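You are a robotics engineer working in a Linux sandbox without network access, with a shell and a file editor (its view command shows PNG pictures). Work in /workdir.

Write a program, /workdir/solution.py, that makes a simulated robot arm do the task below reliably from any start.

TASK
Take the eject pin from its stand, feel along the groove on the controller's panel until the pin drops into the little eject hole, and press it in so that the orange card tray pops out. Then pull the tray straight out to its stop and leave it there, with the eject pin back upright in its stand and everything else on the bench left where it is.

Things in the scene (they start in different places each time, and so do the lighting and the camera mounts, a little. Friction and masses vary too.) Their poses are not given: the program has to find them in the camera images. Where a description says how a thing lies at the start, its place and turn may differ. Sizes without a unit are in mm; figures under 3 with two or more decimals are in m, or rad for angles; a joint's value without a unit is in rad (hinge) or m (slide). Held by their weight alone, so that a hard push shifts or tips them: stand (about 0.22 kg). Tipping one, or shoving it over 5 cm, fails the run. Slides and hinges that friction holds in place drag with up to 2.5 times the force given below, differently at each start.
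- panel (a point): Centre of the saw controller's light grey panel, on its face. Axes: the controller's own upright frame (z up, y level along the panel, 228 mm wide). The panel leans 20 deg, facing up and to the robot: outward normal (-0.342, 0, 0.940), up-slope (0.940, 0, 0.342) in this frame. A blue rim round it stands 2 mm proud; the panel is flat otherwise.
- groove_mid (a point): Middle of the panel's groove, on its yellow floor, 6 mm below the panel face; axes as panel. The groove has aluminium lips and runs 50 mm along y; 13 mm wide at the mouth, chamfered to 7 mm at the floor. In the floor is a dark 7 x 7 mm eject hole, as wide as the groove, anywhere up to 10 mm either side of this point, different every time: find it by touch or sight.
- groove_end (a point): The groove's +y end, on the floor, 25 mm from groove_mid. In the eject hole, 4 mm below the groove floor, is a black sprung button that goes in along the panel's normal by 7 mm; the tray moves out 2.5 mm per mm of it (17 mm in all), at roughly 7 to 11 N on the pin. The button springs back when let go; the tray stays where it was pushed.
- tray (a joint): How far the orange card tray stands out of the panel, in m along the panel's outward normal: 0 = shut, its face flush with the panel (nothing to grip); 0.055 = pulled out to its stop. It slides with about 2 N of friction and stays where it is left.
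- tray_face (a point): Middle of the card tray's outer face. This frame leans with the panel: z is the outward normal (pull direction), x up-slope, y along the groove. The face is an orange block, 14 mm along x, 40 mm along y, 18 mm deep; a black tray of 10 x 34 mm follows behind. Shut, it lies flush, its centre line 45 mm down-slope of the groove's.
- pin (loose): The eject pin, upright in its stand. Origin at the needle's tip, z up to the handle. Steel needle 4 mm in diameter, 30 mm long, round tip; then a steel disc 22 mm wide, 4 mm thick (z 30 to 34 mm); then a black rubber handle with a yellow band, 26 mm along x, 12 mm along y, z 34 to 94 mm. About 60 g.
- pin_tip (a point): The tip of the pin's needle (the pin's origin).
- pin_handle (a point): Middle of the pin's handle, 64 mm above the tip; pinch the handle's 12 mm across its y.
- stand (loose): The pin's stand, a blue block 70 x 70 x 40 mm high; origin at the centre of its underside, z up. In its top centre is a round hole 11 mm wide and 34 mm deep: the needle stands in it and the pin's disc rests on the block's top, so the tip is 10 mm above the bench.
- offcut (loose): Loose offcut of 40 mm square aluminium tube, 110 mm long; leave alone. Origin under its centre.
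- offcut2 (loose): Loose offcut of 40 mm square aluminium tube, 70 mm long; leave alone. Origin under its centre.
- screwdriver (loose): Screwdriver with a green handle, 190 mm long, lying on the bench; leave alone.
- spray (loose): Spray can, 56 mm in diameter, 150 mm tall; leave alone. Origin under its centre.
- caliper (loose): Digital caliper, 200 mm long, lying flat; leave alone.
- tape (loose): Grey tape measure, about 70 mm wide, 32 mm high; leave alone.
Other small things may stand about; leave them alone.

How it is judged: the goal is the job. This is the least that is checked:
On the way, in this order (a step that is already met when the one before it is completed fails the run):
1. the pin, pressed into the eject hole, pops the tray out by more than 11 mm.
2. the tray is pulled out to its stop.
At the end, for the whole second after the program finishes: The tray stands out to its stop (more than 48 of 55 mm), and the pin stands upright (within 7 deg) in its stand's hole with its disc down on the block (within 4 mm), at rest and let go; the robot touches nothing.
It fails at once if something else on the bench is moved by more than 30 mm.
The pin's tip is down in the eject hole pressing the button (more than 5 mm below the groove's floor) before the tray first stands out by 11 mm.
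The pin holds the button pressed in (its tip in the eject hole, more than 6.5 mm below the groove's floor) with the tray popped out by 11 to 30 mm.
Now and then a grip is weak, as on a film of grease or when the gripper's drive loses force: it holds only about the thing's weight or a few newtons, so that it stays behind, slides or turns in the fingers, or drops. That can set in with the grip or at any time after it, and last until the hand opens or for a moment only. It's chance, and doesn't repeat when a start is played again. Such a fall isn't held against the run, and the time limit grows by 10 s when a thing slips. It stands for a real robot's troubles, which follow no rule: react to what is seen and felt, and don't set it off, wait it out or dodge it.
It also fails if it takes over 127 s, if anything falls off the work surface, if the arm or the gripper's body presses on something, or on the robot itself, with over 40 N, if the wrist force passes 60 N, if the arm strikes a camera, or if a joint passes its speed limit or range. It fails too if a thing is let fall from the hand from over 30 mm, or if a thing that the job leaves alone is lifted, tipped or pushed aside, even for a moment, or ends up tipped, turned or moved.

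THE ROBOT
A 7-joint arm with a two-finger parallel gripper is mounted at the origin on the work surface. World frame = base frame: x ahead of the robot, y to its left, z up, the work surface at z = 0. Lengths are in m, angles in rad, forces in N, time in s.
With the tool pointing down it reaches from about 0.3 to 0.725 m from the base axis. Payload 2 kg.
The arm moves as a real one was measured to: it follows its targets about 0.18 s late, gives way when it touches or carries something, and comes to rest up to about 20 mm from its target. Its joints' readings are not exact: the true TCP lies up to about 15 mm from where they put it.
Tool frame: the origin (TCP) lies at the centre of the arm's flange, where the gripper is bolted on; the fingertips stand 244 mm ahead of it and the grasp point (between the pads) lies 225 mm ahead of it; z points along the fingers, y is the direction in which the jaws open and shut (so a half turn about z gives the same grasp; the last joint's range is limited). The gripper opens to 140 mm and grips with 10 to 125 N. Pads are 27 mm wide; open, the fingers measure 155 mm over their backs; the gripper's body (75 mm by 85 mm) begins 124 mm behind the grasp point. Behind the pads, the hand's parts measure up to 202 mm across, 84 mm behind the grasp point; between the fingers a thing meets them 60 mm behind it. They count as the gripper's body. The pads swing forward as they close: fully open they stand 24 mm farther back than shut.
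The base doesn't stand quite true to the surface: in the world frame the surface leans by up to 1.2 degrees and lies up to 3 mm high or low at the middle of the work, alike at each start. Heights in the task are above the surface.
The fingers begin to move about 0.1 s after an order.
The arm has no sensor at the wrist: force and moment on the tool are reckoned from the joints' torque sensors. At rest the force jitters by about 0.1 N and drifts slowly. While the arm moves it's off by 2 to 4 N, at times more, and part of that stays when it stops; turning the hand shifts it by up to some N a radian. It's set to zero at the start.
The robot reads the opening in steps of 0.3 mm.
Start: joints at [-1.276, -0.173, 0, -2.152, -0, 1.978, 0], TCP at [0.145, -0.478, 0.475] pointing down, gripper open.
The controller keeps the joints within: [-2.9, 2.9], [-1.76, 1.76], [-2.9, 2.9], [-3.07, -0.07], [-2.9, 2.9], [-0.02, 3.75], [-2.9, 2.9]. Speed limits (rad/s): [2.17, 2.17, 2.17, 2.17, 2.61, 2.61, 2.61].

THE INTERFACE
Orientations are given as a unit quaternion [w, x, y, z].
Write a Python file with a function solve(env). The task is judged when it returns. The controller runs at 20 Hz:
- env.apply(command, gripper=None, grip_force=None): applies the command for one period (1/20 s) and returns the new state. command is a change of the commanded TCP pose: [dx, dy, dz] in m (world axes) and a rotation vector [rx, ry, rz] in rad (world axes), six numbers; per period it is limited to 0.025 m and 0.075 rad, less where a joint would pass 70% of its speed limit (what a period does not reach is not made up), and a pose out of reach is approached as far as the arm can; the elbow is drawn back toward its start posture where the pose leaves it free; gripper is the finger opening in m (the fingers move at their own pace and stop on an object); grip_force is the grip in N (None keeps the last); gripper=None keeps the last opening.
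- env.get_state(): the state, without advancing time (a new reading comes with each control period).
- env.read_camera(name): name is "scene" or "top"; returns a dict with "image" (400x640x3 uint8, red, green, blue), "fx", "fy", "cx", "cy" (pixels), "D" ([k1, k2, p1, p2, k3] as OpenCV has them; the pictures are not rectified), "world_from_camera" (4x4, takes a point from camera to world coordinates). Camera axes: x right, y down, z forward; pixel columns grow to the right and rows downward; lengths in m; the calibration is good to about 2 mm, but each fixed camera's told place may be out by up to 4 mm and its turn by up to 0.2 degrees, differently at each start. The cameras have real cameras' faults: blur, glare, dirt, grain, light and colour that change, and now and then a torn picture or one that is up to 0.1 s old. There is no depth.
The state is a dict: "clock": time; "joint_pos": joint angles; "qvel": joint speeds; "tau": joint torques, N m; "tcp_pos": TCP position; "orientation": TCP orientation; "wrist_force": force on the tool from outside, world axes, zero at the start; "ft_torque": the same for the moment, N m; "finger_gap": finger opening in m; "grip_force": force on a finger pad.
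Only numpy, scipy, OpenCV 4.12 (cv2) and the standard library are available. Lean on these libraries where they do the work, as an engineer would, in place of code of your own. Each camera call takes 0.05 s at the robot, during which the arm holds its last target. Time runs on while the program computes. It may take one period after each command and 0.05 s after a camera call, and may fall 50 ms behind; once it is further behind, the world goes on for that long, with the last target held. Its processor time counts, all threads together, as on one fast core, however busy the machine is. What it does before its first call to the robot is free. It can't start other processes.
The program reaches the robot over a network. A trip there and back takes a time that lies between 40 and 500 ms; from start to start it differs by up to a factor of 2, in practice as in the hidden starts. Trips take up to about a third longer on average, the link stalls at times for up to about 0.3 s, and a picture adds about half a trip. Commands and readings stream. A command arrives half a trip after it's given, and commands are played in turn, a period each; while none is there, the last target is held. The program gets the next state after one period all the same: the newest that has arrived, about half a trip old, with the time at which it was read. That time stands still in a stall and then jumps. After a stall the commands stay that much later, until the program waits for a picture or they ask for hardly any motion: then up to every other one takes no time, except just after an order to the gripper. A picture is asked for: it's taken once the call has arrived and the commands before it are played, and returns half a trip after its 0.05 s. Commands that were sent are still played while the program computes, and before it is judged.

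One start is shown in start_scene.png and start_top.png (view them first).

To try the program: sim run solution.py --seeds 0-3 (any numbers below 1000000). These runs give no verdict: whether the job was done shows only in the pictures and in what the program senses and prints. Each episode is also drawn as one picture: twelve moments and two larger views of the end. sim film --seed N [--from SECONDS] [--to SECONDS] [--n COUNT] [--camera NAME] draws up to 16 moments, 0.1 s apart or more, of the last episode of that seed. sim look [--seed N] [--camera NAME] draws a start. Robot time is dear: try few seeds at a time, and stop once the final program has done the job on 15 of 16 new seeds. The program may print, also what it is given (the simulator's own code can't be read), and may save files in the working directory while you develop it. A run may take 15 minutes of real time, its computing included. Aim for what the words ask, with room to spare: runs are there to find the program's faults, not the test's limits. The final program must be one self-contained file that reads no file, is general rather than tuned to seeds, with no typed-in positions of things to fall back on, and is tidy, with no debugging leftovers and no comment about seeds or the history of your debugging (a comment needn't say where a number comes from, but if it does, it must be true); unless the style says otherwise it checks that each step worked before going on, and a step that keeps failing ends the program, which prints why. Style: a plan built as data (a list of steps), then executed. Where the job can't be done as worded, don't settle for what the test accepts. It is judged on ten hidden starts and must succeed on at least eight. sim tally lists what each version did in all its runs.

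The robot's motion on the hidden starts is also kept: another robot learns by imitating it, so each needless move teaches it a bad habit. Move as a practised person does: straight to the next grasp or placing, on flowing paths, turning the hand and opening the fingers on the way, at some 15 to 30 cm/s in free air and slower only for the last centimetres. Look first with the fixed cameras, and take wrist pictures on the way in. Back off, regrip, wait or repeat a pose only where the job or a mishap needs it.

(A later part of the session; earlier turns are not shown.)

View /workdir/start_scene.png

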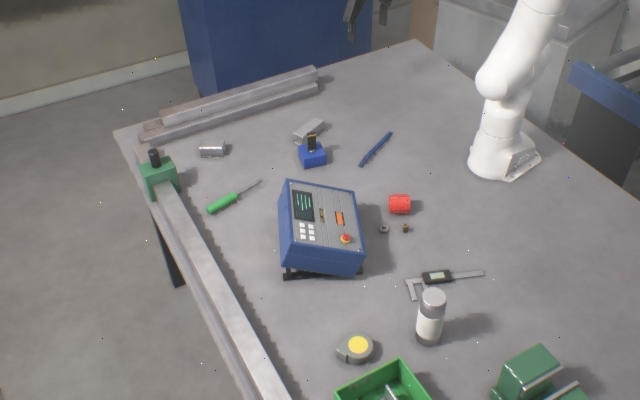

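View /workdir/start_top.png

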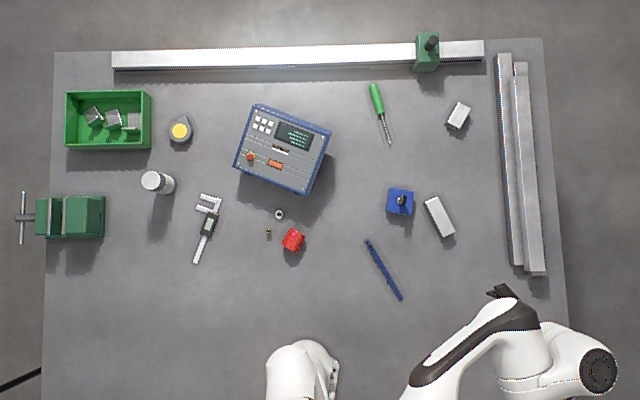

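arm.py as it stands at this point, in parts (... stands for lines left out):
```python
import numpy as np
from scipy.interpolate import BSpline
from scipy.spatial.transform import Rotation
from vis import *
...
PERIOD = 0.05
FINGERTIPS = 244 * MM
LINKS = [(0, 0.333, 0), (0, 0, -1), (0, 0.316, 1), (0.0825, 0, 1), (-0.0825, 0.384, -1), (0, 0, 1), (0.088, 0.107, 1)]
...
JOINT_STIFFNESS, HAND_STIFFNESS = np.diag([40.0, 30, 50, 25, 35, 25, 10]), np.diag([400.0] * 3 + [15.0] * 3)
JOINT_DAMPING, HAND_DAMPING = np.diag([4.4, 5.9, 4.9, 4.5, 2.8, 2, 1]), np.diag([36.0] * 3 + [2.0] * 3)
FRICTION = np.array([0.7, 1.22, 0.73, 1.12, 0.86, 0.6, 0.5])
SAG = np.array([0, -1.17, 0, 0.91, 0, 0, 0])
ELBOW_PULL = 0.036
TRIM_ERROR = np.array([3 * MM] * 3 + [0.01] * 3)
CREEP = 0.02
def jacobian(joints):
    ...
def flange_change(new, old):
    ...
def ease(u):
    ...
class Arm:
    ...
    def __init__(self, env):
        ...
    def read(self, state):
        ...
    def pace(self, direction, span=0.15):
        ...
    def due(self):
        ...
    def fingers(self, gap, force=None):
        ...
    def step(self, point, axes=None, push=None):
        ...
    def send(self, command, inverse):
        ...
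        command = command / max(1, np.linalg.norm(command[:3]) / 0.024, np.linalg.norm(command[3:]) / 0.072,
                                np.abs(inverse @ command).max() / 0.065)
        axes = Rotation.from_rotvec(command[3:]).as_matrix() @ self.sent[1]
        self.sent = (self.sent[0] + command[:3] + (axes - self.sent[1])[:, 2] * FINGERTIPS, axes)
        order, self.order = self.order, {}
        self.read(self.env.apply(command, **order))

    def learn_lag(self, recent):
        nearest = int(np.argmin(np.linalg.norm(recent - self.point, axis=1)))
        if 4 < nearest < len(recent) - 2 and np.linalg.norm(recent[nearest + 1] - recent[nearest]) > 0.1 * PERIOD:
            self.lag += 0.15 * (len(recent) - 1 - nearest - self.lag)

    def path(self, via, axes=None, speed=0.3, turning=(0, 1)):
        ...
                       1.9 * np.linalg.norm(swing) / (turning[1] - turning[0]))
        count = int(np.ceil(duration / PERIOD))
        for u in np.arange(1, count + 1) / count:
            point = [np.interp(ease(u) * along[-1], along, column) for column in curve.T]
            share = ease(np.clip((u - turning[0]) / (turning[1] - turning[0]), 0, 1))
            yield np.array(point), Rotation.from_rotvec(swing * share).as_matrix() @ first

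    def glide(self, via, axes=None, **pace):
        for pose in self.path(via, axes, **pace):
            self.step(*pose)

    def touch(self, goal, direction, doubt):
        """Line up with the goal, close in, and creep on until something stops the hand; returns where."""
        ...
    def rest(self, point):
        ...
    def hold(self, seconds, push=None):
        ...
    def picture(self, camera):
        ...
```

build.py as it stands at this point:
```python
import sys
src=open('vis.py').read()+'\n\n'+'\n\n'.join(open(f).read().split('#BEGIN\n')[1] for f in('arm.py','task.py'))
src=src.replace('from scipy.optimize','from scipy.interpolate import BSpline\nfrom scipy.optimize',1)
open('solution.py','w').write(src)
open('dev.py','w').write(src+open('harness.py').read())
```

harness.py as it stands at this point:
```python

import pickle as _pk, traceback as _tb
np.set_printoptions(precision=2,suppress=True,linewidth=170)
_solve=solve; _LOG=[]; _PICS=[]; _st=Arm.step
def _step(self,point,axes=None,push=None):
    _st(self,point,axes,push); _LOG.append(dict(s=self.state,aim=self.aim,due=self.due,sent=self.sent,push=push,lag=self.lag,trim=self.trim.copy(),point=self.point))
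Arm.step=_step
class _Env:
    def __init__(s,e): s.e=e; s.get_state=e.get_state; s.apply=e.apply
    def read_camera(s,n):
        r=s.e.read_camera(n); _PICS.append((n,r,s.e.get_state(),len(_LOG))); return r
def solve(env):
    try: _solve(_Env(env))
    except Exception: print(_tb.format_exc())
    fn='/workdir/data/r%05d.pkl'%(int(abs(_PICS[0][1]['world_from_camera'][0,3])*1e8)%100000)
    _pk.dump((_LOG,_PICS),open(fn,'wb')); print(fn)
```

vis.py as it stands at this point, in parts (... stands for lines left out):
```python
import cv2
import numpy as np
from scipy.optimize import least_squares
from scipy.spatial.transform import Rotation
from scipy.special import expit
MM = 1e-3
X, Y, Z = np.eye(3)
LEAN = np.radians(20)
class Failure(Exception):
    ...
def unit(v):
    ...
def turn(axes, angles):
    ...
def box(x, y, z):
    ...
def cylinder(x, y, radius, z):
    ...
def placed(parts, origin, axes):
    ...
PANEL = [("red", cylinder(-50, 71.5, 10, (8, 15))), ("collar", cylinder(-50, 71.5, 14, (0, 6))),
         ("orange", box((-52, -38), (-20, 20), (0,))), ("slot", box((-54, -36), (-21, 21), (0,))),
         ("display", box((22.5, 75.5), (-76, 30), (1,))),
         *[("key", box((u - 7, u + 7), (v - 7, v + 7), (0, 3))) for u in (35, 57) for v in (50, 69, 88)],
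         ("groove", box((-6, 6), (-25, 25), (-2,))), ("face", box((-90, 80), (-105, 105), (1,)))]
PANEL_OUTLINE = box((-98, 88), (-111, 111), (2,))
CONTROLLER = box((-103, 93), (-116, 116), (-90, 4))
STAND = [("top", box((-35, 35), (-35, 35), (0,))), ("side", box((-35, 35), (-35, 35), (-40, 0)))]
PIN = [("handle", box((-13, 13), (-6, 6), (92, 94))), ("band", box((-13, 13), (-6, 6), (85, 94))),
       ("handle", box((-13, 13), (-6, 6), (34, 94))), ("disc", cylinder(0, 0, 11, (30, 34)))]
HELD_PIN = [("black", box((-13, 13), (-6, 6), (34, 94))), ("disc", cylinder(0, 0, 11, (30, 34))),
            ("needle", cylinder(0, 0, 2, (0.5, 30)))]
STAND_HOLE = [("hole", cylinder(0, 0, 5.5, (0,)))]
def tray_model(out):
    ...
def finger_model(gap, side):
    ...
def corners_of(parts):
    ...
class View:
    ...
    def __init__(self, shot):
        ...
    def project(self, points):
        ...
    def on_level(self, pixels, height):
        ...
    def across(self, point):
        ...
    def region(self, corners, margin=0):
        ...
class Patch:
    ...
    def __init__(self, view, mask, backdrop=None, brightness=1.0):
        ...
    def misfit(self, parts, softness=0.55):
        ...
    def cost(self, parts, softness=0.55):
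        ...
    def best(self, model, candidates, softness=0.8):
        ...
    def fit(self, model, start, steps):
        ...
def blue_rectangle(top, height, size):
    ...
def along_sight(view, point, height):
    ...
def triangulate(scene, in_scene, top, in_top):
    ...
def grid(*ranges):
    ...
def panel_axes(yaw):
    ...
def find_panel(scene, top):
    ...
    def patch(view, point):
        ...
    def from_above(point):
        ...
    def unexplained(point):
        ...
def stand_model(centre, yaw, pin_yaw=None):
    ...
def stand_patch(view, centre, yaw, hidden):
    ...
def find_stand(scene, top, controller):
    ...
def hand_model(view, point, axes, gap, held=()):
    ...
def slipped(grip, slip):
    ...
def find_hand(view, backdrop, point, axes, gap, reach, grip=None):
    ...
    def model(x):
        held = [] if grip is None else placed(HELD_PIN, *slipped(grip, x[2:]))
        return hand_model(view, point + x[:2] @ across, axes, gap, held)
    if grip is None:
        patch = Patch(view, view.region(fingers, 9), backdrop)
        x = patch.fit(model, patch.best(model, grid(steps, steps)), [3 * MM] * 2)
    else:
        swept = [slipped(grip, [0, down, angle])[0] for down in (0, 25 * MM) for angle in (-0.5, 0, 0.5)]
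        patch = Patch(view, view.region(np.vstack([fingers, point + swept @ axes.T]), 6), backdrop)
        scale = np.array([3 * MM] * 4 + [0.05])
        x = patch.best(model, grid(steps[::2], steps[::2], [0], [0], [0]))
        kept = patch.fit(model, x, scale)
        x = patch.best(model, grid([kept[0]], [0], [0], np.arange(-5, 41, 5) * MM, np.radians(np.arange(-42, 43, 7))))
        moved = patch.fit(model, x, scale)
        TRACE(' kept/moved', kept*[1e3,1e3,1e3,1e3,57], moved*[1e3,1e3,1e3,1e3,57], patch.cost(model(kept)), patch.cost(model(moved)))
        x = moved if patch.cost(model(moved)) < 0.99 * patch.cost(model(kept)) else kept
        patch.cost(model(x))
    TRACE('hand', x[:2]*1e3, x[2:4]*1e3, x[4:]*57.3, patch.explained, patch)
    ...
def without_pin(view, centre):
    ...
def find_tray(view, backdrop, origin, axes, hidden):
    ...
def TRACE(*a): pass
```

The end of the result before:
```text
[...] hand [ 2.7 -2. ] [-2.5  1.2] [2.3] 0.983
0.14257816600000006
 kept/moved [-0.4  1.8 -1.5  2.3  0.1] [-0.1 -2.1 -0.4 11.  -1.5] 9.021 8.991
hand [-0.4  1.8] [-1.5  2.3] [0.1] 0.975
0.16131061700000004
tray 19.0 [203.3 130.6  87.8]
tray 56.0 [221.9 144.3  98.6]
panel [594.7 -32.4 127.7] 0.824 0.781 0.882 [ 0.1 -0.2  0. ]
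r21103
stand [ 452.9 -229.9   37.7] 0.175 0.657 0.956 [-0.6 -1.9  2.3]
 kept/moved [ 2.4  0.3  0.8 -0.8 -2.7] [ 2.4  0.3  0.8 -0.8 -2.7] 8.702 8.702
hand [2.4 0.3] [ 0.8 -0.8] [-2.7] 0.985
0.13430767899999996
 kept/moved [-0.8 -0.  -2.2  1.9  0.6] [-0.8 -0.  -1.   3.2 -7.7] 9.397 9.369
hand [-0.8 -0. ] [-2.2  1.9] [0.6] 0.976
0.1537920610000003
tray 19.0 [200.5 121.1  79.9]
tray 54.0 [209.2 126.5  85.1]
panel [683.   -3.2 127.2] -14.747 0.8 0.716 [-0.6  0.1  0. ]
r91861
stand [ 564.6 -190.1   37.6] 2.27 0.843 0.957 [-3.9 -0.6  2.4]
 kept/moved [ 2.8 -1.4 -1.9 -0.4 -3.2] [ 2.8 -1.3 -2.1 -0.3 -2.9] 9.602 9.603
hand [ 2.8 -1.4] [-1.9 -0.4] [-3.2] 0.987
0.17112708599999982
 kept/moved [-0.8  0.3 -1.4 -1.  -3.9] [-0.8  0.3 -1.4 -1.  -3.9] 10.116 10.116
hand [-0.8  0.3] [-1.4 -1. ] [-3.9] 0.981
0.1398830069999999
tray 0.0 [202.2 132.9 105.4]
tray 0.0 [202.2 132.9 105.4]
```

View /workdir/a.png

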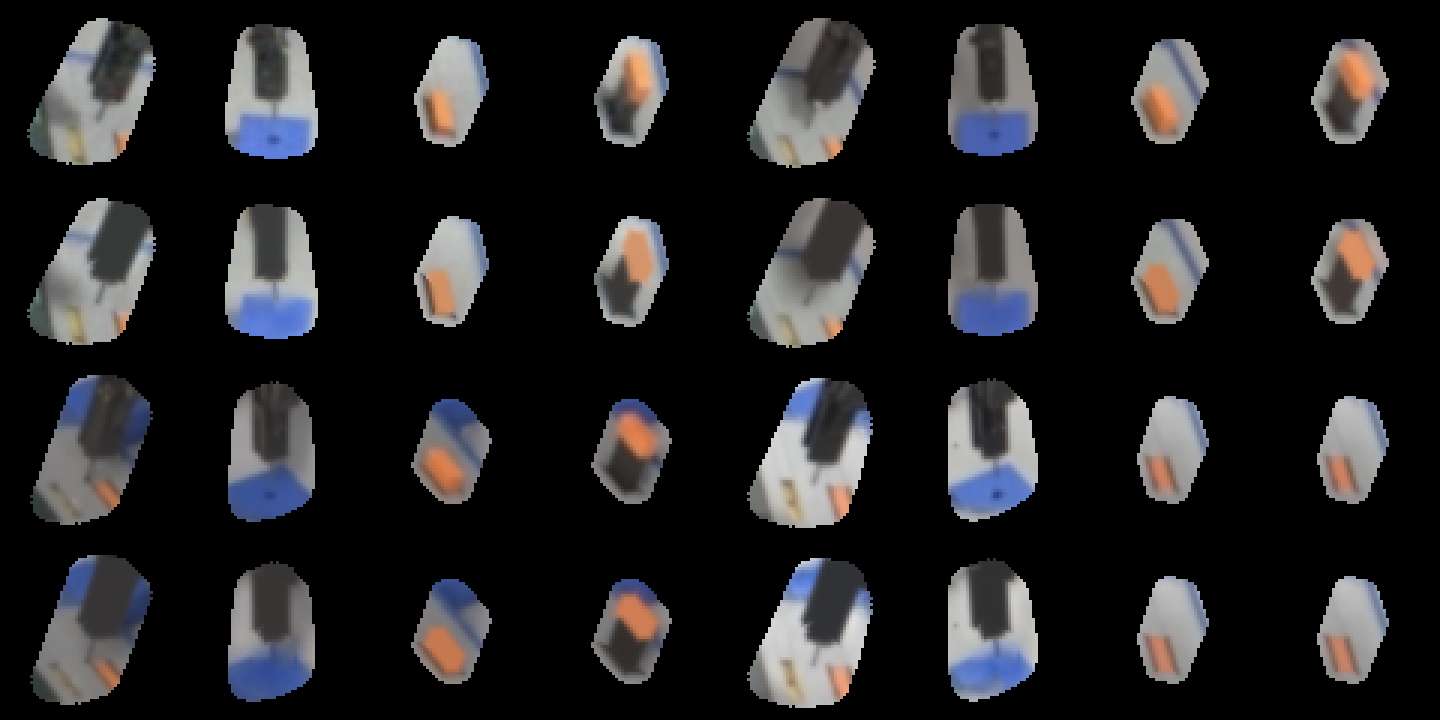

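```bash
cd /workdir; python3 - <<'E'
s=open('arm.py').read()
a=s.index('    def step(');b=s.index('    def send(')
s=s[:a]+'''    def step(self, point, axes=None, push=None, lock=False):
        """One period. With a push (N) the hand gives way to what it touches; lock lets friction hold it still."""
        aim = (np.array(point), self.aim[1] if axes is None else axes)
        motion = flange_change(aim, self.aim)
        jac = jacobian(self.joints)
        inverse = np.linalg.pinv(jac)
        elbow = -ELBOW_PULL * self.joints[2] * (np.eye(7) - inverse @ jac)[2]
        change = np.linalg.pinv(jacobian(self.joints + (inverse @ motion + elbow) / 2)) @ motion + elbow
        self.joints += change
        rates = change / PERIOD
        torque = SAG + (JOINT_DAMPING + jac.T @ HAND_DAMPING @ jac) @ rates
        if push is None:
            error = self.slow_error()
            self.trim += 0.7 * PERIOD * np.clip(error, -TRIM_ERROR, TRIM_ERROR) * (not lock)
        else:
            error = np.r_[unit(push) * 3 * MM, 0, 0, 0]
            torque += jac.T @ np.r_[push, np.cross(aim[1][:, 2] * FINGERTIPS, push)]
        if not lock:
            torque += 0.9 * FRICTION * np.clip(rates / 0.01 + inverse @ error / 0.003, -1, 1)
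        stiffness = JOINT_STIFFNESS + jac.T @ HAND_STIFFNESS @ jac
        self.lead += 0.7 * (jac @ np.linalg.solve(stiffness, torque) - self.lead)
        extra = self.lead + self.trim
        target_axes = Rotation.from_rotvec(extra[3:]).as_matrix() @ aim[1]
        target = (aim[0] + extra[:3] + (target_axes - aim[1])[:, 2] * FINGERTIPS, target_axes)
        self.send(flange_change(target, self.sent), inverse)
        self.aim, self.aims = aim, self.aims[1:] + [aim]

    def slow_error(self):
        """The tracking error, faded out at speed, where the readings serve to measure the lag instead."""
        recent = np.array([past[0] for past in self.aims])
        nearest = int(np.argmin(np.linalg.norm(recent - self.point, axis=1)))
        if 4 < nearest < len(recent) - 2 and np.linalg.norm(recent[nearest + 1] - recent[nearest]) > 0.1 * PERIOD:
            self.lag += 0.15 * (len(recent) - 1 - nearest - self.lag)
        span = int(self.lag) + 2
        speed = np.linalg.norm(recent[-1] - recent[-1 - span]) / (span * PERIOD)
        return flange_change(self.due, (self.point, self.axes)) / (1 + (speed / 0.03) ** 2)

'''+s[b:]
a=s.index('    def learn_lag(');b=s.index('    def path(')
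s=s[:a]+s[b:]
a=s.index('    def glide(')
s=s[:a]+'''    def glide(self, via, axes=None, push=None, unless=lambda: False, **timing):
        """Follow a path; brakes and returns False as soon as the condition holds."""
        for pose in self.path(via, axes, **timing):
            if unless():
                stride = self.aims[-1][0] - self.aims[-2][0]
                for share in np.linspace(0.85, 0, 6):
                    self.step(self.aim[0] + share * stride)
                return False
            self.step(*pose, push)
        return True

    def touch(self, goal, axes, direction, doubt, fastest=0.15):
        """Line up with the goal, close in, and creep through the doubtful stretch until something stops the hand."""
        start, first = self.aim
        distance = (goal - start) @ direction
        aside = goal - start - distance * direction
        swing = Rotation.from_matrix(axes @ first.T).as_rotvec()
        if np.linalg.norm(aside) > 0.4 * distance or np.linalg.norm(swing) > 0.1:
            self.glide([start + aside], axes)
            return self.touch(goal, axes, direction, doubt, fastest)
        gone, speed, stopped = 0.0, 0.0, 0
        while (self.point - goal) @ direction < doubt + 10 * MM and gone < distance + doubt + 50 * MM:
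            speed = min(speed + 0.3 * PERIOD, fastest, np.sqrt(CREEP ** 2 + 0.3 * max(distance - doubt - gone, 0)))
            gone += speed * PERIOD
            share = ease(min(gone / min(0.6 * distance, 35 * MM), 1))
            self.step(start + gone * direction + share * aside, Rotation.from_rotvec(share * swing).as_matrix() @ first)
            behind = (self.due[0] - self.point) @ direction
            under_way = (self.point - start) @ direction > 3 * MM
            blocked = behind > (2 if under_way else 12) * MM and self.pace(direction) < 0.2 * CREEP
            stopped = stopped + 1 if blocked else 0
            if stopped >= 2:
                self.rest(self.aim[0] + (self.point - self.aim[0]) @ direction * direction)
                return self.point
        raise Failure("the hand met nothing where it should have")

    def rest(self, point):
        """Take a place where the hand stands as its aim."""
        self.joints += np.linalg.pinv(jacobian(self.joints))[:, :3] @ (point - self.aim[0])
        self.aim = (np.array(point), self.aim[1])
        self.aims = [self.aim] * len(self.aims)

    def hold(self, seconds, until=lambda: False, **manner):
        for _ in range(int(round(seconds / PERIOD))):
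            if until():
                return
            self.step(self.aim[0], **manner)

    def picture(self, camera):
        shot = self.env.read_camera(camera)
        self.read(self.env.get_state())
        self.rest(self.aim[0])
        return View(shot)
'''
open('arm.py','w').write(s)

s=open('harness.py').read()
s=s.replace("axes=None,push=None):\n    _st(self,point,axes,push)","axes=None,push=None,lock=False):\n    _st(self,point,axes,push,lock)")
s+='''
def TRACE(*a): print('%.1f'%(_LOG[-1]['s']['clock'] if _LOG else 0),*[round(float(x),2) if isinstance(x,float) else x for x in a if not isinstance(x,Patch)])
'''
open('harness.py','w').write(s)
E
cat > task.py <<'E'
from vis import *
from arm import *
#BEGIN
# ------------------------------------------------------------------------------------- the job

DOWN = turn("x", np.pi)
PIN_OPENING, PIN_GRIP = 46 * MM, 60.0
TRAY_OPENING, TRAY_GRIP = 64 * MM, 40.0
FLOOR, TRAY_STOP = -6 * MM, 55 * MM


class Job:
    """What is known of the bench, and the actions that the plan is made of.

    Places are as the scene camera sees them. The hand is seen in the same pictures, and an
    offset for each work place takes the arm's readings to where the hand really is.
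    """

    def __init__(self, env):
        self.arm = Arm(env)
        self.pin = "unseen"         # stand, hand, groove, loose (badly held), lost, lying
        self.grip = None            # the pin's origin and axes in the hand
        self.tray = 0.0
        self.checked = False
        self.offset = {"stand": np.zeros(3)}
        self.misses = Counter()

    # Looking

    def survey(self):
        top, scene = self.arm.picture("top"), self.arm.picture("scene")
        self.groove, self.panel, self.hole = find_panel(scene, top)
        self.normal = self.panel[:, 2]
        self.controller = self.groove + CONTROLLER @ self.panel.T
        self.stand, self.stand_yaw, self.pin_yaw = find_stand(scene, top, self.controller)
        self.backdrop = {"scene": without_pin(scene, self.stand), "top": without_pin(top, self.stand)}
        self.eye = scene.eye
        self.pin = "stand"

    def look_at_hand(self, place):
        """Correct the offset of a work place, and the pin's pose in the hand, from a picture."""
        arm = self.arm
        arm.hold(0.25, lock=True)
        view = arm.picture("scene")
        self.check_held()
        offset = self.offset.get(place, self.offset["stand"])
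        reach = (21 if self.grip is None else 9) * MM
        seen, self.grip = find_hand(view, self.backdrop["scene"], arm.point + offset, arm.axes, arm.gap, reach, self.grip)
        self.offset[place] = seen - arm.point
        return view

    def look_at_tray(self):
        arm = self.arm
        view = arm.picture("scene")
        hand = hand_model(view, arm.point + self.offset["panel"], arm.axes, arm.gap)
        self.tray = find_tray(view, self.backdrop["scene"], self.groove, self.panel, [corners for _, corners in hand])
        return view

    def dropped(self):
        return self.grip is not None and self.arm.gap < 6 * MM

    def check_held(self):
        if self.dropped():
            self.pin, self.grip = "lost", None
            raise Failure("the pin slipped out of the fingers")

    def tip(self):
        """The pin's tip in the panel's frame, from the groove's mouth."""
        arm = self.arm
        return (arm.point + self.offset["panel"] + arm.axes @ self.grip[0] - self.groove) @ self.panel

    # Moving

    def travel(self, goal, axes, arrive):
        """Back out along the fingers, pass over the controller, and come in from a direction."""
        start, back = self.arm.aim[0], -self.arm.aim[1][:, 2]
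        hanging = 0 if self.grip is None else np.linalg.norm(self.grip[0])
        cruise = self.groove[2] + 0.075 + hanging
        if np.linalg.norm(np.cross(goal - start, arrive)) < 0.03:
            via = [goal]
        else:
            via = [start + back * max(cruise - start[2], 0.09), goal + arrive * max(cruise - goal[2], 0.04), goal]
        self.arm.glide(via, axes, unless=self.dropped, turning=(0.25, 0.9) if len(via) > 1 else (0, 1))
        self.check_held()

    def pin_pose(self, place, tip, pin_axes):
        """The hand's pose that puts the pin's tip on a point."""
        axes = pin_axes @ self.grip[1].T
        return tip - axes @ self.grip[0] - self.offset.get(place, self.offset["stand"]), axes

    def close(self, force):
        arm = self.arm
        arm.fingers(0, force)
        arm.hold(2, until=lambda: arm.state["grip_force"] > 0.5 * force or arm.gap < 3 * MM or self.fingers_stalled())

    def fingers_stalled(self):
        return False

    # The pin

    def take_pin(self):
        arm = self.arm
        axes = turn("z", self.pin_yaw) @ DOWN
        hover = self.stand + 0.115 * Z - self.offset["stand"]
        arm.fingers(PIN_OPENING, PIN_GRIP)
        if arm.aim[0][2] > hover[2] and len(self.offset) == 1:
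            arm.glide([hover + 0.025 * Z, hover], axes)
        else:
            self.travel(hover, axes, Z)
        self.look_at_hand("stand")
        # The picture leaves the hand's distance from the camera open; a touch of the stand's top settles it.
        above = arm.touch(self.stand - self.offset["stand"], axes, -Z, 10 * MM) + self.offset["stand"] - self.stand
        TRACE('touch', above*1e3)
        if above[2] > 25 * MM:
            raise Failure("a finger landed on the pin")
        sight = self.stand - self.eye
        self.offset["stand"] = self.offset["stand"] - sight * above[2] / sight[2]
        arm.glide([self.stand + 10 * MM * Z - self.offset["stand"]])
        arm.hold(0.15)
        self.close(PIN_GRIP)
        TRACE('grip', (arm.point + self.offset["stand"] - self.stand)*1e3, arm.gap*1e3, self.offset["stand"]*1e3)
        if not 8 * MM < arm.gap < 15 * MM:
            arm.fingers(PIN_OPENING)
            self.pin = "lost"
            raise Failure("the fingers did not close flat on the pin's handle")
        height = (arm.point + self.offset["stand"] - self.stand)[2]
        across = arm.axes.T @ (self.stand - arm.point - self.offset["stand"])
        self.pin, self.grip = "hand", (np.array([across[0], 0, height + 30 * MM]), DOWN)

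    def enter_groove(self):
        """Set the tip down in the groove a little short of the hole; after a miss, feel in from the side."""
        arm, normal = self.arm, self.normal
        self.heading = 1 if self.hole > 0 else -1
        feel_in = self.misses["feel for the hole and press"] > 0
        spot = self.groove + self.panel @ [11 * MM * feel_in, self.hole - 10 * MM * self.heading, 0]
        self.travel(*self.pin_pose("panel", spot + 0.025 * normal, self.panel), normal)
        self.look_at_hand("panel")
        if self.grip[0][2] > 60 * MM or self.grip[1][2, 2] > -np.cos(np.radians(15)):
            self.pin = "loose"
            raise Failure("the pin has shifted in the fingers")
        arm.touch(*self.pin_pose("panel", spot + (0 if feel_in else FLOOR) * normal, self.panel), -normal, 10 * MM)
        self.check_held()
        TRACE('land', self.tip()*1e3)
        if feel_in:
            self.slide(-self.panel[:, 0], 24 * MM, np.inf)
        self.pin = "groove"

    def slide(self, direction, distance, below):
        """Draw the tip along under light pressure. True if it dropped to below a depth or caught."""
        arm, push = self.arm, -4 * self.normal
        start, level = arm.aim[0], self.tip()[2]
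        arm.hold(0.1, push=push)
        gone = 0.0
        while (arm.point - start) @ direction < distance:
            gone += 0.012 * PERIOD
            arm.step(start + gone * direction - 2 * MM * self.normal, push=push)
            self.check_held()
            depth = self.tip()[2]
            dropped = depth < min(level - 2.5 * MM, below) and arm.pace(-self.normal, 0.08) < 0.012
            if dropped or (arm.due[0] - arm.point) @ direction > 13 * MM:
                TRACE('drop' if dropped else 'caught', self.tip()*1e3, level*1e3)
                arm.rest(arm.point)
                return True
        arm.rest(arm.point)
        return False

    def press(self):
        """Press along the panel's normal; True once the tray is seen to stand out."""
        arm = self.arm
        start = arm.aim[0]
        for most in (22, 32):
            for share in np.linspace(0.1, 1, 10):
                arm.step(start - 7 * MM * share * self.normal, push=-self.normal * (most - 16 * (1 - share)))
            arm.hold(0.35, push=-most * self.normal)
            self.look_at_tray()
            TRACE('press', self.tip()*1e3, arm.force@self.panel)
            if not 4 * MM < self.tray < 15 * MM:
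                break
        arm.rest(arm.point)
        for force in np.linspace(most, 2, 5)[1:]:
            arm.step(arm.aim[0], push=-force * self.normal)
        return self.tray >= POPPED

    def eject(self):
        try:
            for heading in (self.heading, -self.heading):
                for _ in range(3):
                    left = 15 * MM - heading * self.tip()[1]
                    if left < 0 or not self.slide(heading * self.panel[:, 1], left, FLOOR - 1 * MM):
                        break
                    if self.press():
                        return
            raise Failure("the pin found no hole that pops the tray")
        finally:
            if self.pin == "groove":
                self.pin = "hand"

    def return_pin(self):
        arm = self.arm
        upright = turn("z", self.pin_yaw)
        self.travel(*self.pin_pose("stand", self.stand + 0.045 * Z, upright), Z)
        self.look_at_hand("stand")
        # After a miss, try along the camera's line of sight, where the picture says least.
        aside = unit((self.stand - self.eye) * [1, 1, 0]) * [0, 5, -5][self.misses["put the pin back"] % 3] * MM
        goal, axes = self.pin_pose("stand", self.stand + aside - 30 * MM * Z, upright)
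        short = (arm.touch(goal, axes, -Z, 6 * MM, fastest=0.07) - goal)[2]
        TRACE('seat', (arm.point-goal)*1e3)
        self.check_held()
        if short > 16 * MM:
            raise Failure("the needle missed the stand's hole")
        arm.hold(0.15)
        arm.fingers(PIN_OPENING)
        arm.hold(0.25)
        self.pin, self.grip = "stand", None

    def find_pin(self):
        raise Failure("lost")

    # The tray

    def pull_tray(self):
        arm, normal = self.arm, self.normal
        depth = min(self.tray - 4 * MM, 14 * MM)
        goal = self.groove + self.panel @ [-45 * MM, 0, self.tray - depth] - self.offset["panel"]
        arm.fingers(TRAY_OPENING, TRAY_GRIP)
        self.travel(goal, self.panel @ DOWN, normal)
        arm.hold(0.2)
        self.close(TRAY_GRIP)
        start = arm.point
        TRACE('tray grip', (start-goal)@self.panel*1e3, arm.gap*1e3)
        if 30 * MM < arm.gap < 46 * MM:
            arm.rest(start)
            arm.glide([start + (TRAY_STOP - self.tray + 5 * MM) * normal], push=6 * normal, speed=0.06)
            arm.hold(0.3, push=6 * normal)
        arm.fingers(TRAY_OPENING)
        arm.hold(0.2, push=2 * normal)
        TRACE('pulled', (arm.point-start)@self.panel*1e3, arm.gap*1e3, arm.force@self.panel)
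        arm.glide([goal + (TRAY_STOP - self.tray + depth + 0.045) * normal])
        self.look_at_tray()
        if self.tray < PULLED:
            raise Failure("the tray stands out by only %.0f mm" % (self.tray / MM))


POPPED, PULLED = 13 * MM, 51 * MM
Step = namedtuple("Step", "name action due tries")

# The first step that is due is the next one done, so a mishap leads back to the step that mends it.
PLAN = [
    Step("find the panel and the stand", Job.survey, lambda job: job.pin == "unseen", 4),
    Step("find the pin again", Job.find_pin, lambda job: job.pin == "lost", 1),
    Step("take the pin", Job.take_pin, lambda job: job.pin == "stand" and job.tray < POPPED, 4),
    Step("set the pin into the groove", Job.enter_groove, lambda job: job.pin == "hand" and job.tray < POPPED, 4),
    Step("feel for the hole and press", Job.eject, lambda job: job.pin == "groove", 3),
    Step("put the pin back", Job.return_pin, lambda job: job.pin in ("hand", "loose"), 5),
    Step("pull the tray to its stop", Job.pull_tray, lambda job: job.tray < PULLED, 4),
]


def solve(env):
    job = Job(env)
    while step := next((step for step in PLAN if step.due(job)), None):
        try:
            step.action(job)
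        except Failure as why:
            job.misses[step.name] += 1
            print(f"{step.name}: {why}")
            if job.misses[step.name] >= step.tries:
                print(f"Stopped: '{step.name}' failed {step.tries} times.")
                return
    print("Done: the tray stands at its stop and the pin is back in its stand.")
E
python3 - <<'E'
s=open('/workdir/vis.py').read()
s="from collections import Counter, namedtuple\n\n"+s
s=s.replace('''        patch.cost(model(x))
''','''        TRACE(' tip slip', (slipped(grip, x[2:])[0]-grip[0])*1e3, x[4]*57.3)
        if np.linalg.norm(slipped(grip, x[2:])[0] - grip[0]) < 7 * MM:
            x = np.r_[patch.fit(lambda u: model(np.r_[u, 0, 0, 0]), x[:2], scale[:2]), 0, 0, 0]
''')
open('/workdir/vis.py','w').write(s)
E
python3 build.py; sim run dev.py --seeds 4-7
```

```text
seed 4: ran (82.37 s, 1.21 s of it while the program computed)
  peaks (forces smoothed over 0.04 s; joint_speed as a share of its limit): {'wrist_N': 26.05, 'joint_speed': 0.5}
  printed:
    0.0 panel [683.04  -3.22 127.22] -14.75 0.8 0.72 [-0.56  0.09  0.  ]
    0.0 stand [ 564.57 -190.08   37.6 ] 2.27 0.84 0.96 [-3.88 -0.6   2.4 ]
    4.3 hand [2.07 3.68] [] [] 0.97
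    7.4 touch [ 1.4  -0.94 -0.6 ]
    8.6 grip [ 0.49  0.23 13.55] 10.88 [-0.46  3.51 -2.39]
    11.1  kept/moved [ 3.26 -0.95 -0.77 -0.25 -2.24] [ 3.27 -0.96 -0.76 -0.22 -2.24] 9.8 9.8
    11.1  tip slip [-3.22  0.   -0.32] -2.25
    11.1 hand [ 3.94 -1.34] [0. 0.] [0.] 0.98
    13.5 land [-0.43  7.77 -6.14]
    16.1 drop [ -0.49  -6.95 -10.53] -6.14
    17.0 tray 4.0 [136.91  86.28  68.16]
    17.0 press [ -0.68  -6.32 -18.65] [-0.25  0.85 23.26]
    19.5 caught [  0.54  -6.9  -17.66] -18.65
    20.3 tray 4.0 [129.53  80.67  63.49]
    20.3 press [  0.1   -6.08 -18.78] [ 0.93  0.74 25.01]
    22.8 caught [  1.45  -6.73 -17.64] -18.78
    23.7 tray 4.0 [127.91  79.41  62.5 ]
    23.7 press [  1.04  -6.21 -18.79] [ 0.1  -0.78 25.29]
    26.5 caught [  2.55  -2.24 -17.18] -18.79
    27.3 tray 4.0 [126.92  78.52  61.77]
    27.3 press [  1.77  -3.57 -18.71] [ 2.03  0.03 25.15]
    29.8 caught [  2.63  -2.36 -17.39] -18.72
    30.6 tray 4.0 [128.6   79.82  62.7 ]
    30.6 press [  1.79  -3.58 -18.71] [ 0.39  1.2  23.  ]
    33.0 caught [  2.66  -2.41 -17.41] -18.71
    33.8 tray 4.0 [137.48  86.62  68.41]
    33.8 press [  1.81  -3.58 -18.71] [ 1.66 -0.21 24.6 ]
    feel for the hole and press: the pin found no hole that pops the tray
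    35.6  kept/moved [-1.21 -1.29 -1.31 -0.38 -1.28] [-1.22 -1.25 -1.31 -0.44 -1.27] 10.08 10.08
    35.6  tip slip [-2.72  0.   -0.41] -1.29
    35.6 hand [-0.56 -1.69] [0. 0.] [0.] 0.97
    37.8 land [8.76 8.87 1.32]
    39.3 drop [-0.04  6.63 -4.86] 1.32
    41.9 drop [ -0.09  -8.06 -10.03] -4.86
    42.7 tray 4.0 [127.7   80.2   63.77]
    42.7 press [ -0.55  -7.52 -17.55] [ 1.32  0.5  21.74]
    45.2 caught [  0.04  -7.98 -16.61] -17.55
    46.0 tray 23.0 [170.16 114.21  92.6 ]
    46.0 press [ -0.67  -7.59 -17.77] [-1.5  -0.87 25.13]
    49.0  kept/moved [-0.02  2.58 -1.84 -2.52 -0.78] [-0.04  2.27 -1.87 -2.08 -0.74] 10.39 10.39
    49.0  tip slip [-2.7   0.   -2.54] -0.79
    49.0 hand [0.15 0.74] [0. 0.] [0.] 0.98
    51.9 seat [-0.04  0.5  -0.54]
    55.2 tray grip [ 1.53 -2.23  2.86] 37.11
    56.8 pulled [ 0.33 -0.77 37.07] 36.83 [  6.17   2.11 -14.68]
    57.5 tray 1.0 [52.48 53.72 55.34]
    pull the tray to its stop: the tray stands out by only 1 mm
    60.2 hand [0.59 1.76] [] [] 0.98
    63.3 touch [ 0.05  0.52 -1.51]
    64.5 grip [ 1.04  0.51 13.98] 10.88 [ 0.34  6.76 -2.87]
    66.9  kept/moved [ 0.81  0.45  0.82  2.54 -1.04] [ 0.81  0.45  0.82  2.58 -1.03] 10.26 10.26
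    66.9  tip slip [-0.34  0.    2.51] -1.05
    66.9 hand [-0.13  2.86] [0. 0.] [0.] 0.98
    69.2 land [ 9.02  6.47 -0.71]
    71.1 drop [-2.97  6.18 -6.71] -0.71
    73.4 drop [ -2.99  -6.05 -11.25] -6.71
    74.3 tray 57.0 [166.55 113.09  94.18]
    74.3 press [ -3.37  -5.47 -19.38] [ 1.12  0.28 21.83]
    77.6  kept/moved [-0.86 -0.18  0.78 -1.13 -0.66] [-0.86 -0.18  0.76 -1.11 -0.67] 9.81 9.81
    77.6  tip slip [ 0.04  0.   -1.15] -0.67
    77.6 hand [-0.94 -0.47] [0. 0.] [0.] 0.98
    80.3 seat [-0.67  0.78  0.2 ]
    Done: the tray stands at its stop and the pin is back in its stand.
    /workdir/data/r91861.pkl
seed 5: ran (101.54 s, 1.31 s of it while the program computed)
  peaks (forces smoothed over 0.04 s; joint_speed as a share of its limit): {'wrist_N': 26.27, 'joint_speed': 0.29}
  printed:
    0.0 panel [699.83  42.47 130.6 ] -8.28 0.82 0.84 [-2.29  1.12  0.  ]
    0.0 stand [ 446.9  -233.69   40.94] -23.93 0.82 0.9 [-4.13  3.03 -0.94]
    3.7 hand [-3.68  1.58] [] [] 0.96
    6.9 touch [ 0.89 -0.33 -5.34]
    8.0 grip [ 0.79 -1.12 13.46] 10.88 [6.62 4.92 3.99]
    11.2  kept/moved [ 5.89  0.03  1.61 -0.26 -2.79] [ 5.87  0.04  1.64 -0.31 -2.84] 10.12 10.12
    11.2  tip slip [-1.44  0.   -0.4 ] -2.8
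    11.2 hand [ 5.95 -0.  ] [0. 0.] [0.] 0.97
    13.4 land [-0.06  8.33 -4.46]
    15.7 drop [-0.36 -3.32 -8.83] -4.46
    16.5 tray 3.0 [134.55  72.94  53.46]
    16.5 press [ -0.64  -2.71 -17.  ] [-3.75 -1.81 23.36]
    19.0 caught [  0.6   -3.34 -15.98] -17.0
    19.8 tray 3.0 [125.96  65.3   47.58]
    19.8 press [  0.06  -2.39 -17.12] [-1.74 -2.82 26.29]
    22.3 caught [  1.74  -3.28 -15.94] -17.13
    23.1 tray 3.0 [132.77  70.19  49.69]
    23.1 press [  1.33  -2.43 -17.13] [-3.34 -3.39 25.15]
    25.9 caught [  2.82   1.32 -15.53] -17.13
    26.7 tray 3.0 [132.86  73.04  47.8 ]
    26.7 press [  2.05   0.23 -17.08] [-2.57 -2.   25.23]
    29.1 caught [  2.9    1.27 -15.81] -17.08
    29.9 tray 3.0 [129.33  69.52  45.28]
    29.9 press [  2.05   0.21 -17.08] [-2.88 -3.14 25.77]
    32.3 caught [  2.92   1.26 -15.83] -17.08
    33.2 tray 3.0 [136.74  75.46  55.42]
    33.2 press [  2.03   0.18 -17.08] [-2.03 -2.8  23.77]
    feel for the hole and press: the pin found no hole that pops the tray
    34.8  kept/moved [  5.67 -16.06   3.28  17.02  -4.19] [-0.02 -2.33  1.38  0.45 -2.24] 11.16 11.09
    34.8  tip slip [-1.3   0.   16.76] -4.21
    34.8 hand [  5.67 -16.06] [ 3.28 17.02] [-4.21] 0.95
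    set the pin into the groove: the pin has shifted in the fingers
    38.6  kept/moved [  0.82  -5.62  -4.98 -11.75   4.76] [  0.63  -3.    -4.22 -14.86   4.08] 9.41 9.42
    38.6  tip slip [  1.63   0.   -11.82] 4.78
    38.6 hand [ 0.82 -5.62] [ -4.98 -11.75] [4.78] 0.97
    41.8 seat [ 0.89 -0.59 -0.65]
    43.4 hand [ -0.59 -21.17] [] [] 0.95
    45.5 touch [ 2.07 -1.24 24.65]
    46.9 grip [ 1.09  1.87 13.16] 10.6 [-13.67 -35.86   0.74]
    50.0  kept/moved [-2.52  9.44  2.99  7.14 -2.77] [ 2.74 -4.42  2.44 26.31 -3.07] 11.53 11.43
    50.0  tip slip [-0.02  0.    7.06] -2.78
    50.0 hand [-2.52  9.44] [2.99 7.14] [-2.78] 0.94
    51.9 land [7.66 5.57 3.7 ]
    53.9 drop [-4.4   6.11 -2.38] 3.7
    56.2 drop [-4.18 -6.32 -7.01] -2.38
    57.1 tray 3.0 [131.44  72.79  51.2 ]
    57.1 press [ -4.26  -5.68 -14.98] [-4.56 -1.82 22.31]
    59.6 caught [ -2.97  -6.16 -13.94] -14.99
    60.5 tray 3.0 [128.19  68.12  48.39]
    60.5 press [ -3.34  -5.51 -15.18] [-5.27 -3.05 26.09]
    62.9 caught [ -1.87  -6.12 -13.99] -15.18
    63.7 tray 3.0 [139.8   78.87  55.06]
    63.7 press [ -2.39  -5.71 -15.2 ] [-4.51 -3.04 26.37]
    66.4 caught [ -0.74  -1.68 -13.58] -15.2
    67.2 tray 3.0 [133.07  74.38  52.09]
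    67.2 press [ -1.62  -2.82 -15.19] [-2.58 -2.53 25.31]
    69.6 caught [ -0.59  -1.75 -13.87] -15.19
    70.5 tray 3.0 [123.84  65.81  48.23]
    70.5 press [ -1.61  -2.84 -15.19] [-3.36 -2.19 25.38]
    72.9 caught [ -0.56  -1.74 -13.87] -15.19
    73.8 tray 3.0 [131.92  72.24  50.88]
    73.8 press [ -1.58  -2.85 -15.18] [-3.16 -2.57 24.38]
    feel for the hole and press: the pin found no hole that pops the tray
    75.4  kept/moved [-3.61  5.21 -1.66 -3.53  2.07] [-1.09 -0.49 -1.14  3.52  1.18] 11.31 11.44
    75.4  tip slip [ 0.86  0.   -3.56] 2.08
    75.4 hand [-2.3   2.58] [0. 0.] [0.] 0.94
    77.6 land [9.71 8.87 1.1 ]
    79.5 drop [-2.55  7.19 -4.99] 1.1
    81.6 drop [-2.18 -5.21 -9.68] -4.99
    82.5 tray 3.0 [131.93  72.02  49.22]
    82.5 press [ -2.23  -4.61 -17.6 ] [-2.91 -2.83 22.29]
    84.9 caught [ -0.98  -5.11 -16.6 ] -17.6
    85.7 tray 3.0 [134.54  74.64  48.84]
    85.7 press [ -1.05  -4.42 -17.81] [-3.67 -1.71 26.01]
    88.2 caught [  0.59  -5.11 -16.59] -17.81
    89.0 tray 3.0 [131.4   72.55  46.59]
    89.0 press [  0.15  -4.58 -17.86] [-3.67 -2.53 25.16]
    91.8 caught [  1.3   -0.51 -16.23] -17.86
    92.6 tray 3.0 [125.69  65.15  44.15]
    92.6 press [  0.42  -1.94 -17.8 ] [-4.57 -3.07 25.48]
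    95.1 caught [  1.44  -0.57 -16.47] -17.8
    95.9 tray 3.0 [134.43  71.31  51.91]
    95.9 press [  0.47  -1.83 -17.84] [-3.25 -2.91 24.4 ]
    98.3 caught [  1.51  -0.69 -16.54] -17.83
    99.2 tray 3.0 [131.61  70.66  44.39]
    99.2 press [  0.5   -1.83 -17.83] [-2.57 -2.45 24.97]
    feel for the hole and press: the pin found no hole that pops the tray
    Stopped: 'feel for the hole and press' failed 3 times.
    /workdir/data/r20056.pkl
seed 6: ran (97.65 s, 0.88 s of it while the program computed)
  peaks (forces smoothed over 0.04 s; joint_speed as a share of its limit): {'wrist_N': 27.49, 'joint_speed': 0.34}
  printed:
    0.0 panel [571.15  47.05 125.58] 1.83 0.7 0.7 [-3.55  2.16  0.  ]
    0.0 stand [ 468.43 -239.03   36.35] 20.18 0.82 0.93 [-6.58 -0.17  3.65]
    5.0 hand [-5.29  3.67] [] [] 0.95
    8.3 touch [0.91 0.32 1.59]
    9.7 grip [ 1.06 -1.05 13.43] 10.88 [ 4.94 -2.08 -4.43]
    12.4  kept/moved [ 3.91  0.13 -1.4  -1.4  -1.18] [ 3.91  0.13 -1.37 -1.42 -1.27] 9.29 9.29
    12.4  tip slip [-2.69  0.   -1.43] -1.18
    12.4 hand [ 4.31 -0.65] [0. 0.] [0.] 0.97
    15.7 land [ 0.5  -7.97 -6.95]
    17.6 drop [  0.22   1.34 -11.23] -6.95
    18.4 tray 2.0 [101.02  66.42  51.75]
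    18.4 press [  0.15   0.99 -19.39] [-5.45 -0.65 24.41]
    21.6 caught [  1.35   1.87 -18.31] -19.39
    22.4 tray 2.0 [102.01  66.33  54.22]
    22.4 press [  1.1    0.28 -19.5 ] [-5.85  0.27 27.07]
    25.4 caught [  2.53   1.77 -18.35] -19.5
    26.2 tray 2.0 [100.38  65.14  52.24]
    26.2 press [  1.97   0.86 -19.56] [-4.54  0.17 27.87]
    29.5 caught [  3.2   -2.58 -18.66] -19.56
    30.3 tray 2.0 [98.06 65.37 50.6 ]
    30.3 press [  2.5   -1.83 -19.64] [-4.82 -0.28 27.89]
    33.4 caught [  3.54  -2.47 -18.72] -19.64
    34.2 tray 2.0 [98.66 65.64 51.95]
    34.2 press [  2.56  -1.77 -19.65] [-4.29 -0.38 27.26]
    37.1 caught [  3.57  -2.37 -18.72] -19.65
    37.9 tray 2.0 [96.1  63.62 50.1 ]
    37.9 press [  2.58  -1.77 -19.65] [-5.15 -1.48 27.45]
    feel for the hole and press: the pin found no hole that pops the tray
    39.9  kept/moved [-0.5  -1.65 -0.85 -2.43 -3.74] [-0.54 -1.55 -1.2  -2.07 -3.23] 9.62 9.62
    39.9  tip slip [-4.94  0.   -2.61] -3.76
    39.9 hand [ 0.84 -4.78] [0. 0.] [0.] 0.97
    42.6 land [10.49 -7.44  3.09]
    45.0 drop [-1.63 -7.27 -2.81] 3.09
    46.3 drop [-0.88 -1.32 -9.21] -2.81
    47.1 tray 2.0 [102.06  68.44  52.09]
    47.1 press [ -1.25  -1.12 -15.39] [-4.89 -1.25 25.27]
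    50.1 caught [ -0.33  -0.39 -14.49] -15.39
    50.9 tray 2.0 [98.42 65.6  51.39]
    50.9 press [ -1.25  -1.36 -15.55] [-6.2   0.98 27.01]
    53.9 caught [ -0.27  -0.52 -14.58] -15.55
    54.7 tray 2.0 [85.85 55.19 43.4 ]
    54.7 press [ -1.28  -1.37 -15.56] [-4.97 -1.26 27.19]
    58.0 caught [  0.45  -4.94 -14.41] -15.56
    58.8 tray 2.0 [97.3  64.19 49.28]
    58.8 press [  0.01  -4.19 -15.51] [-5.47 -0.74 26.69]
    61.7 caught [  1.12  -4.76 -14.59] -15.52
    62.5 tray 2.0 [97.41 64.7  50.88]
    62.5 press [  0.15  -4.19 -15.53] [-5.19 -0.84 27.17]
    65.4 caught [  1.59  -4.87 -14.41] -15.52
    66.3 tray 2.0 [98.08 64.13 52.46]
    66.3 press [  1.14  -4.1  -15.5 ] [-5.6  -1.14 27.15]
    feel for the hole and press: the pin found no hole that pops the tray
    68.2  kept/moved [  4.3  -10.23   3.73  12.45  -9.08] [-1.3   4.14 -2.53 -1.14 -1.56] 9.99 9.64
    68.2  tip slip [-4.24  0.   -1.18] -1.57
    68.2 hand [-0.88  4.  ] [0. 0.] [0.] 0.96
    70.9 land [10.62 -7.7  -0.48]
    73.3 drop [-0.72 -7.45 -6.33] -0.48
    74.9 drop [  0.07   1.09 -12.51] -6.33
    75.7 tray 2.0 [100.59  67.39  53.16]
    75.7 press [ -0.27   0.81 -18.87] [-4.75 -0.47 23.28]
    78.7 caught [  0.65   1.55 -18.  ] -18.87
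    79.5 tray 2.0 [101.76  67.75  53.54]
    79.5 press [  0.31  -0.14 -18.92] [-6.13  0.2  28.6 ]
    82.3 caught [  2.13   1.36 -17.62] -18.92
    83.3 tray 2.0 [101.15  68.06  51.77]
    83.3 press [  1.91   0.13 -18.91] [-4.82 -0.   27.3 ]
    86.5 caught [  3.25  -3.06 -18.  ] -18.92
    87.3 tray 2.0 [98.52 65.09 51.97]
    87.3 press [  2.67  -1.96 -19.01] [-4.88 -0.19 27.72]
    90.2 caught [  3.57  -2.66 -18.2 ] -19.01
    91.1 tray 2.0 [92.62 61.29 48.54]
    91.1 press [  2.64  -2.24 -19.04] [-5.16 -0.96 28.18]
    94.0 caught [  3.56  -2.81 -18.13] -19.04
    94.8 tray 2.0 [106.14  70.64  57.06]
    94.8 press [  2.62  -2.26 -19.03] [-5.32 -0.65 28.15]
    feel for the hole and press: the pin found no hole that pops the tray
    Stopped: 'feel for the hole and press' failed 3 times.
    /workdir/data/r25063.pkl
seed 7: ran (57.54 s, 1.6 s of it while the program computed)
  peaks (forces smoothed over 0.04 s; joint_speed as a share of its limit): {'wrist_N': 57.45, 'joint_speed': 0.33}
  printed:
    0.0 panel [674.75  90.43 130.2 ] -10.43 0.68 0.85 [ 2.15 -1.62  0.  ]
    0.0 stand [ 449.52 -236.14   39.06] -13.7 0.83 0.91 [ 4.8  -3.27  0.94]
    3.7 hand [4.13 2.85] [] [] 0.96
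    7.0 touch [ 1.14 -0.19 -4.24]
    8.0 grip [ 0.53 -1.15 13.08] 10.88 [-0.51  7.99  1.87]
    11.3  kept/moved [ 11.11 -15.    -2.39  16.58   3.85] [ 5.12 -0.42  0.43 -2.32  0.49] 9.34 9.28
    11.3  tip slip [ 1.8   0.   16.49] 3.87
    11.3 hand [ 11.11 -15.  ] [-2.39 16.58] [3.87] 0.96
    14.8 land [ -2.7   -1.28 -13.21]
    16.9 caught [ -2.69   2.64 -13.  ] -13.21
    17.8 tray 16.0 [120.47  77.69  56.16]
    17.8 press [ -4.23   1.39 -21.4 ] [-5.74 -0.72 28.37]
    21.7  kept/moved [ -0.77 -11.27   3.37  -3.21  -2.5 ] [ -0.11  -2.83   3.07 -13.13  -2.35] 9.09 9.08
    21.7  tip slip [-0.07  0.   -3.24] -2.51
    21.7 hand [ -2.6  -15.11] [0. 0.] [0.] 0.96
    24.1 seat [ 0.46 -0.38 24.49]
    put the pin back: the needle missed the stand's hole
    25.1  kept/moved [ 0.51 -4.28  3.58  4.52 -2.11] [ 0.84  0.1   3.39 -1.02 -2.07] 8.99 9.0
    25.1  tip slip [0.67 0.   4.5 ] -2.12
    25.1 hand [-0.64 -1.83] [0. 0.] [0.] 0.96
    27.3 seat [ 0.32 -0.74 25.88]
    put the pin back: the needle missed the stand's hole
    28.3  kept/moved [ 1.51  0.36  3.62  0.59 -2.23] [ 1.51  0.37  3.62  0.59 -2.22] 9.14 9.14
    28.3  tip slip [0.55 0.   0.57] -2.24
    28.3 hand [0.06 0.31] [0. 0.] [0.] 0.95
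    30.4 seat [ 0.98  0.44 25.68]
    put the pin back: the needle missed the stand's hole
    31.4  kept/moved [ 1.47  0.17  3.92  0.07 -2.64] [ 1.5   0.3   3.95 -0.31 -2.68] 9.0 9.0
    31.4  tip slip [0.28 0.   0.04] -2.65
    31.4 hand [-0.01 -0.43] [0. 0.] [0.] 0.96
    33.5 seat [ 0.62 -0.44 25.95]
    put the pin back: the needle missed the stand's hole
    34.5  kept/moved [ 1.68  1.47  3.68 -0.18 -2.37] [ 1.66  0.08  3.94  1.35 -2.52] 9.17 9.17
    34.5  tip slip [ 0.41  0.   -0.2 ] -2.38
    34.5 hand [0.19 0.73] [0. 0.] [0.] 0.95
    37.4 seat [ 0.48 -0.51 -2.57]
    41.5 tray grip [3.67 1.53 9.67] 50.78
    41.7 pulled [-0.29 -6.56  1.11] 37.67 [-4.09 -2.09 13.47]
    42.7 tray 19.0 [179.56 113.02  76.49]
    pull the tray to its stop: the tray stands out by only 19 mm
    45.1 tray grip [ 5.98 -4.67  9.79] 38.5
    46.8 pulled [ 0.37 -0.95 37.22] 37.67 [-1.05  1.   -9.41]
    47.6 tray 14.0 [57.32 55.71 54.59]
    pull the tray to its stop: the tray stands out by only 14 mm
    50.1 tray grip [ 6.31 -5.17 10.62] 39.06
    51.8 pulled [0.09 0.64 1.08] 39.06 [  7.08   6.53 -37.34]
    52.5 tray 14.0 [54.48 52.85 51.73]
    pull the tray to its stop: the tray stands out by only 14 mm
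    54.3 tray grip [3.09 1.56 7.86] 64.17
    54.5 pulled [1.41 0.32 0.37] 63.89 [-3.68  0.31  7.5 ]
    55.4 tray 54.0 [193.27 123.82  86.08]
    Done: the tray stands at its stop and the pin is back in its stand.
    /workdir/data/r59291.pkl
seed 4 drawn, picture: /workdir/pics/film_18_4.png
seed 5 drawn, picture: /workdir/pics/film_18_5.png
seed 6 drawn, picture: /workdir/pics/film_18_6.png
seed 7 drawn, picture: /workdir/pics/film_18_7.png
4 run
```

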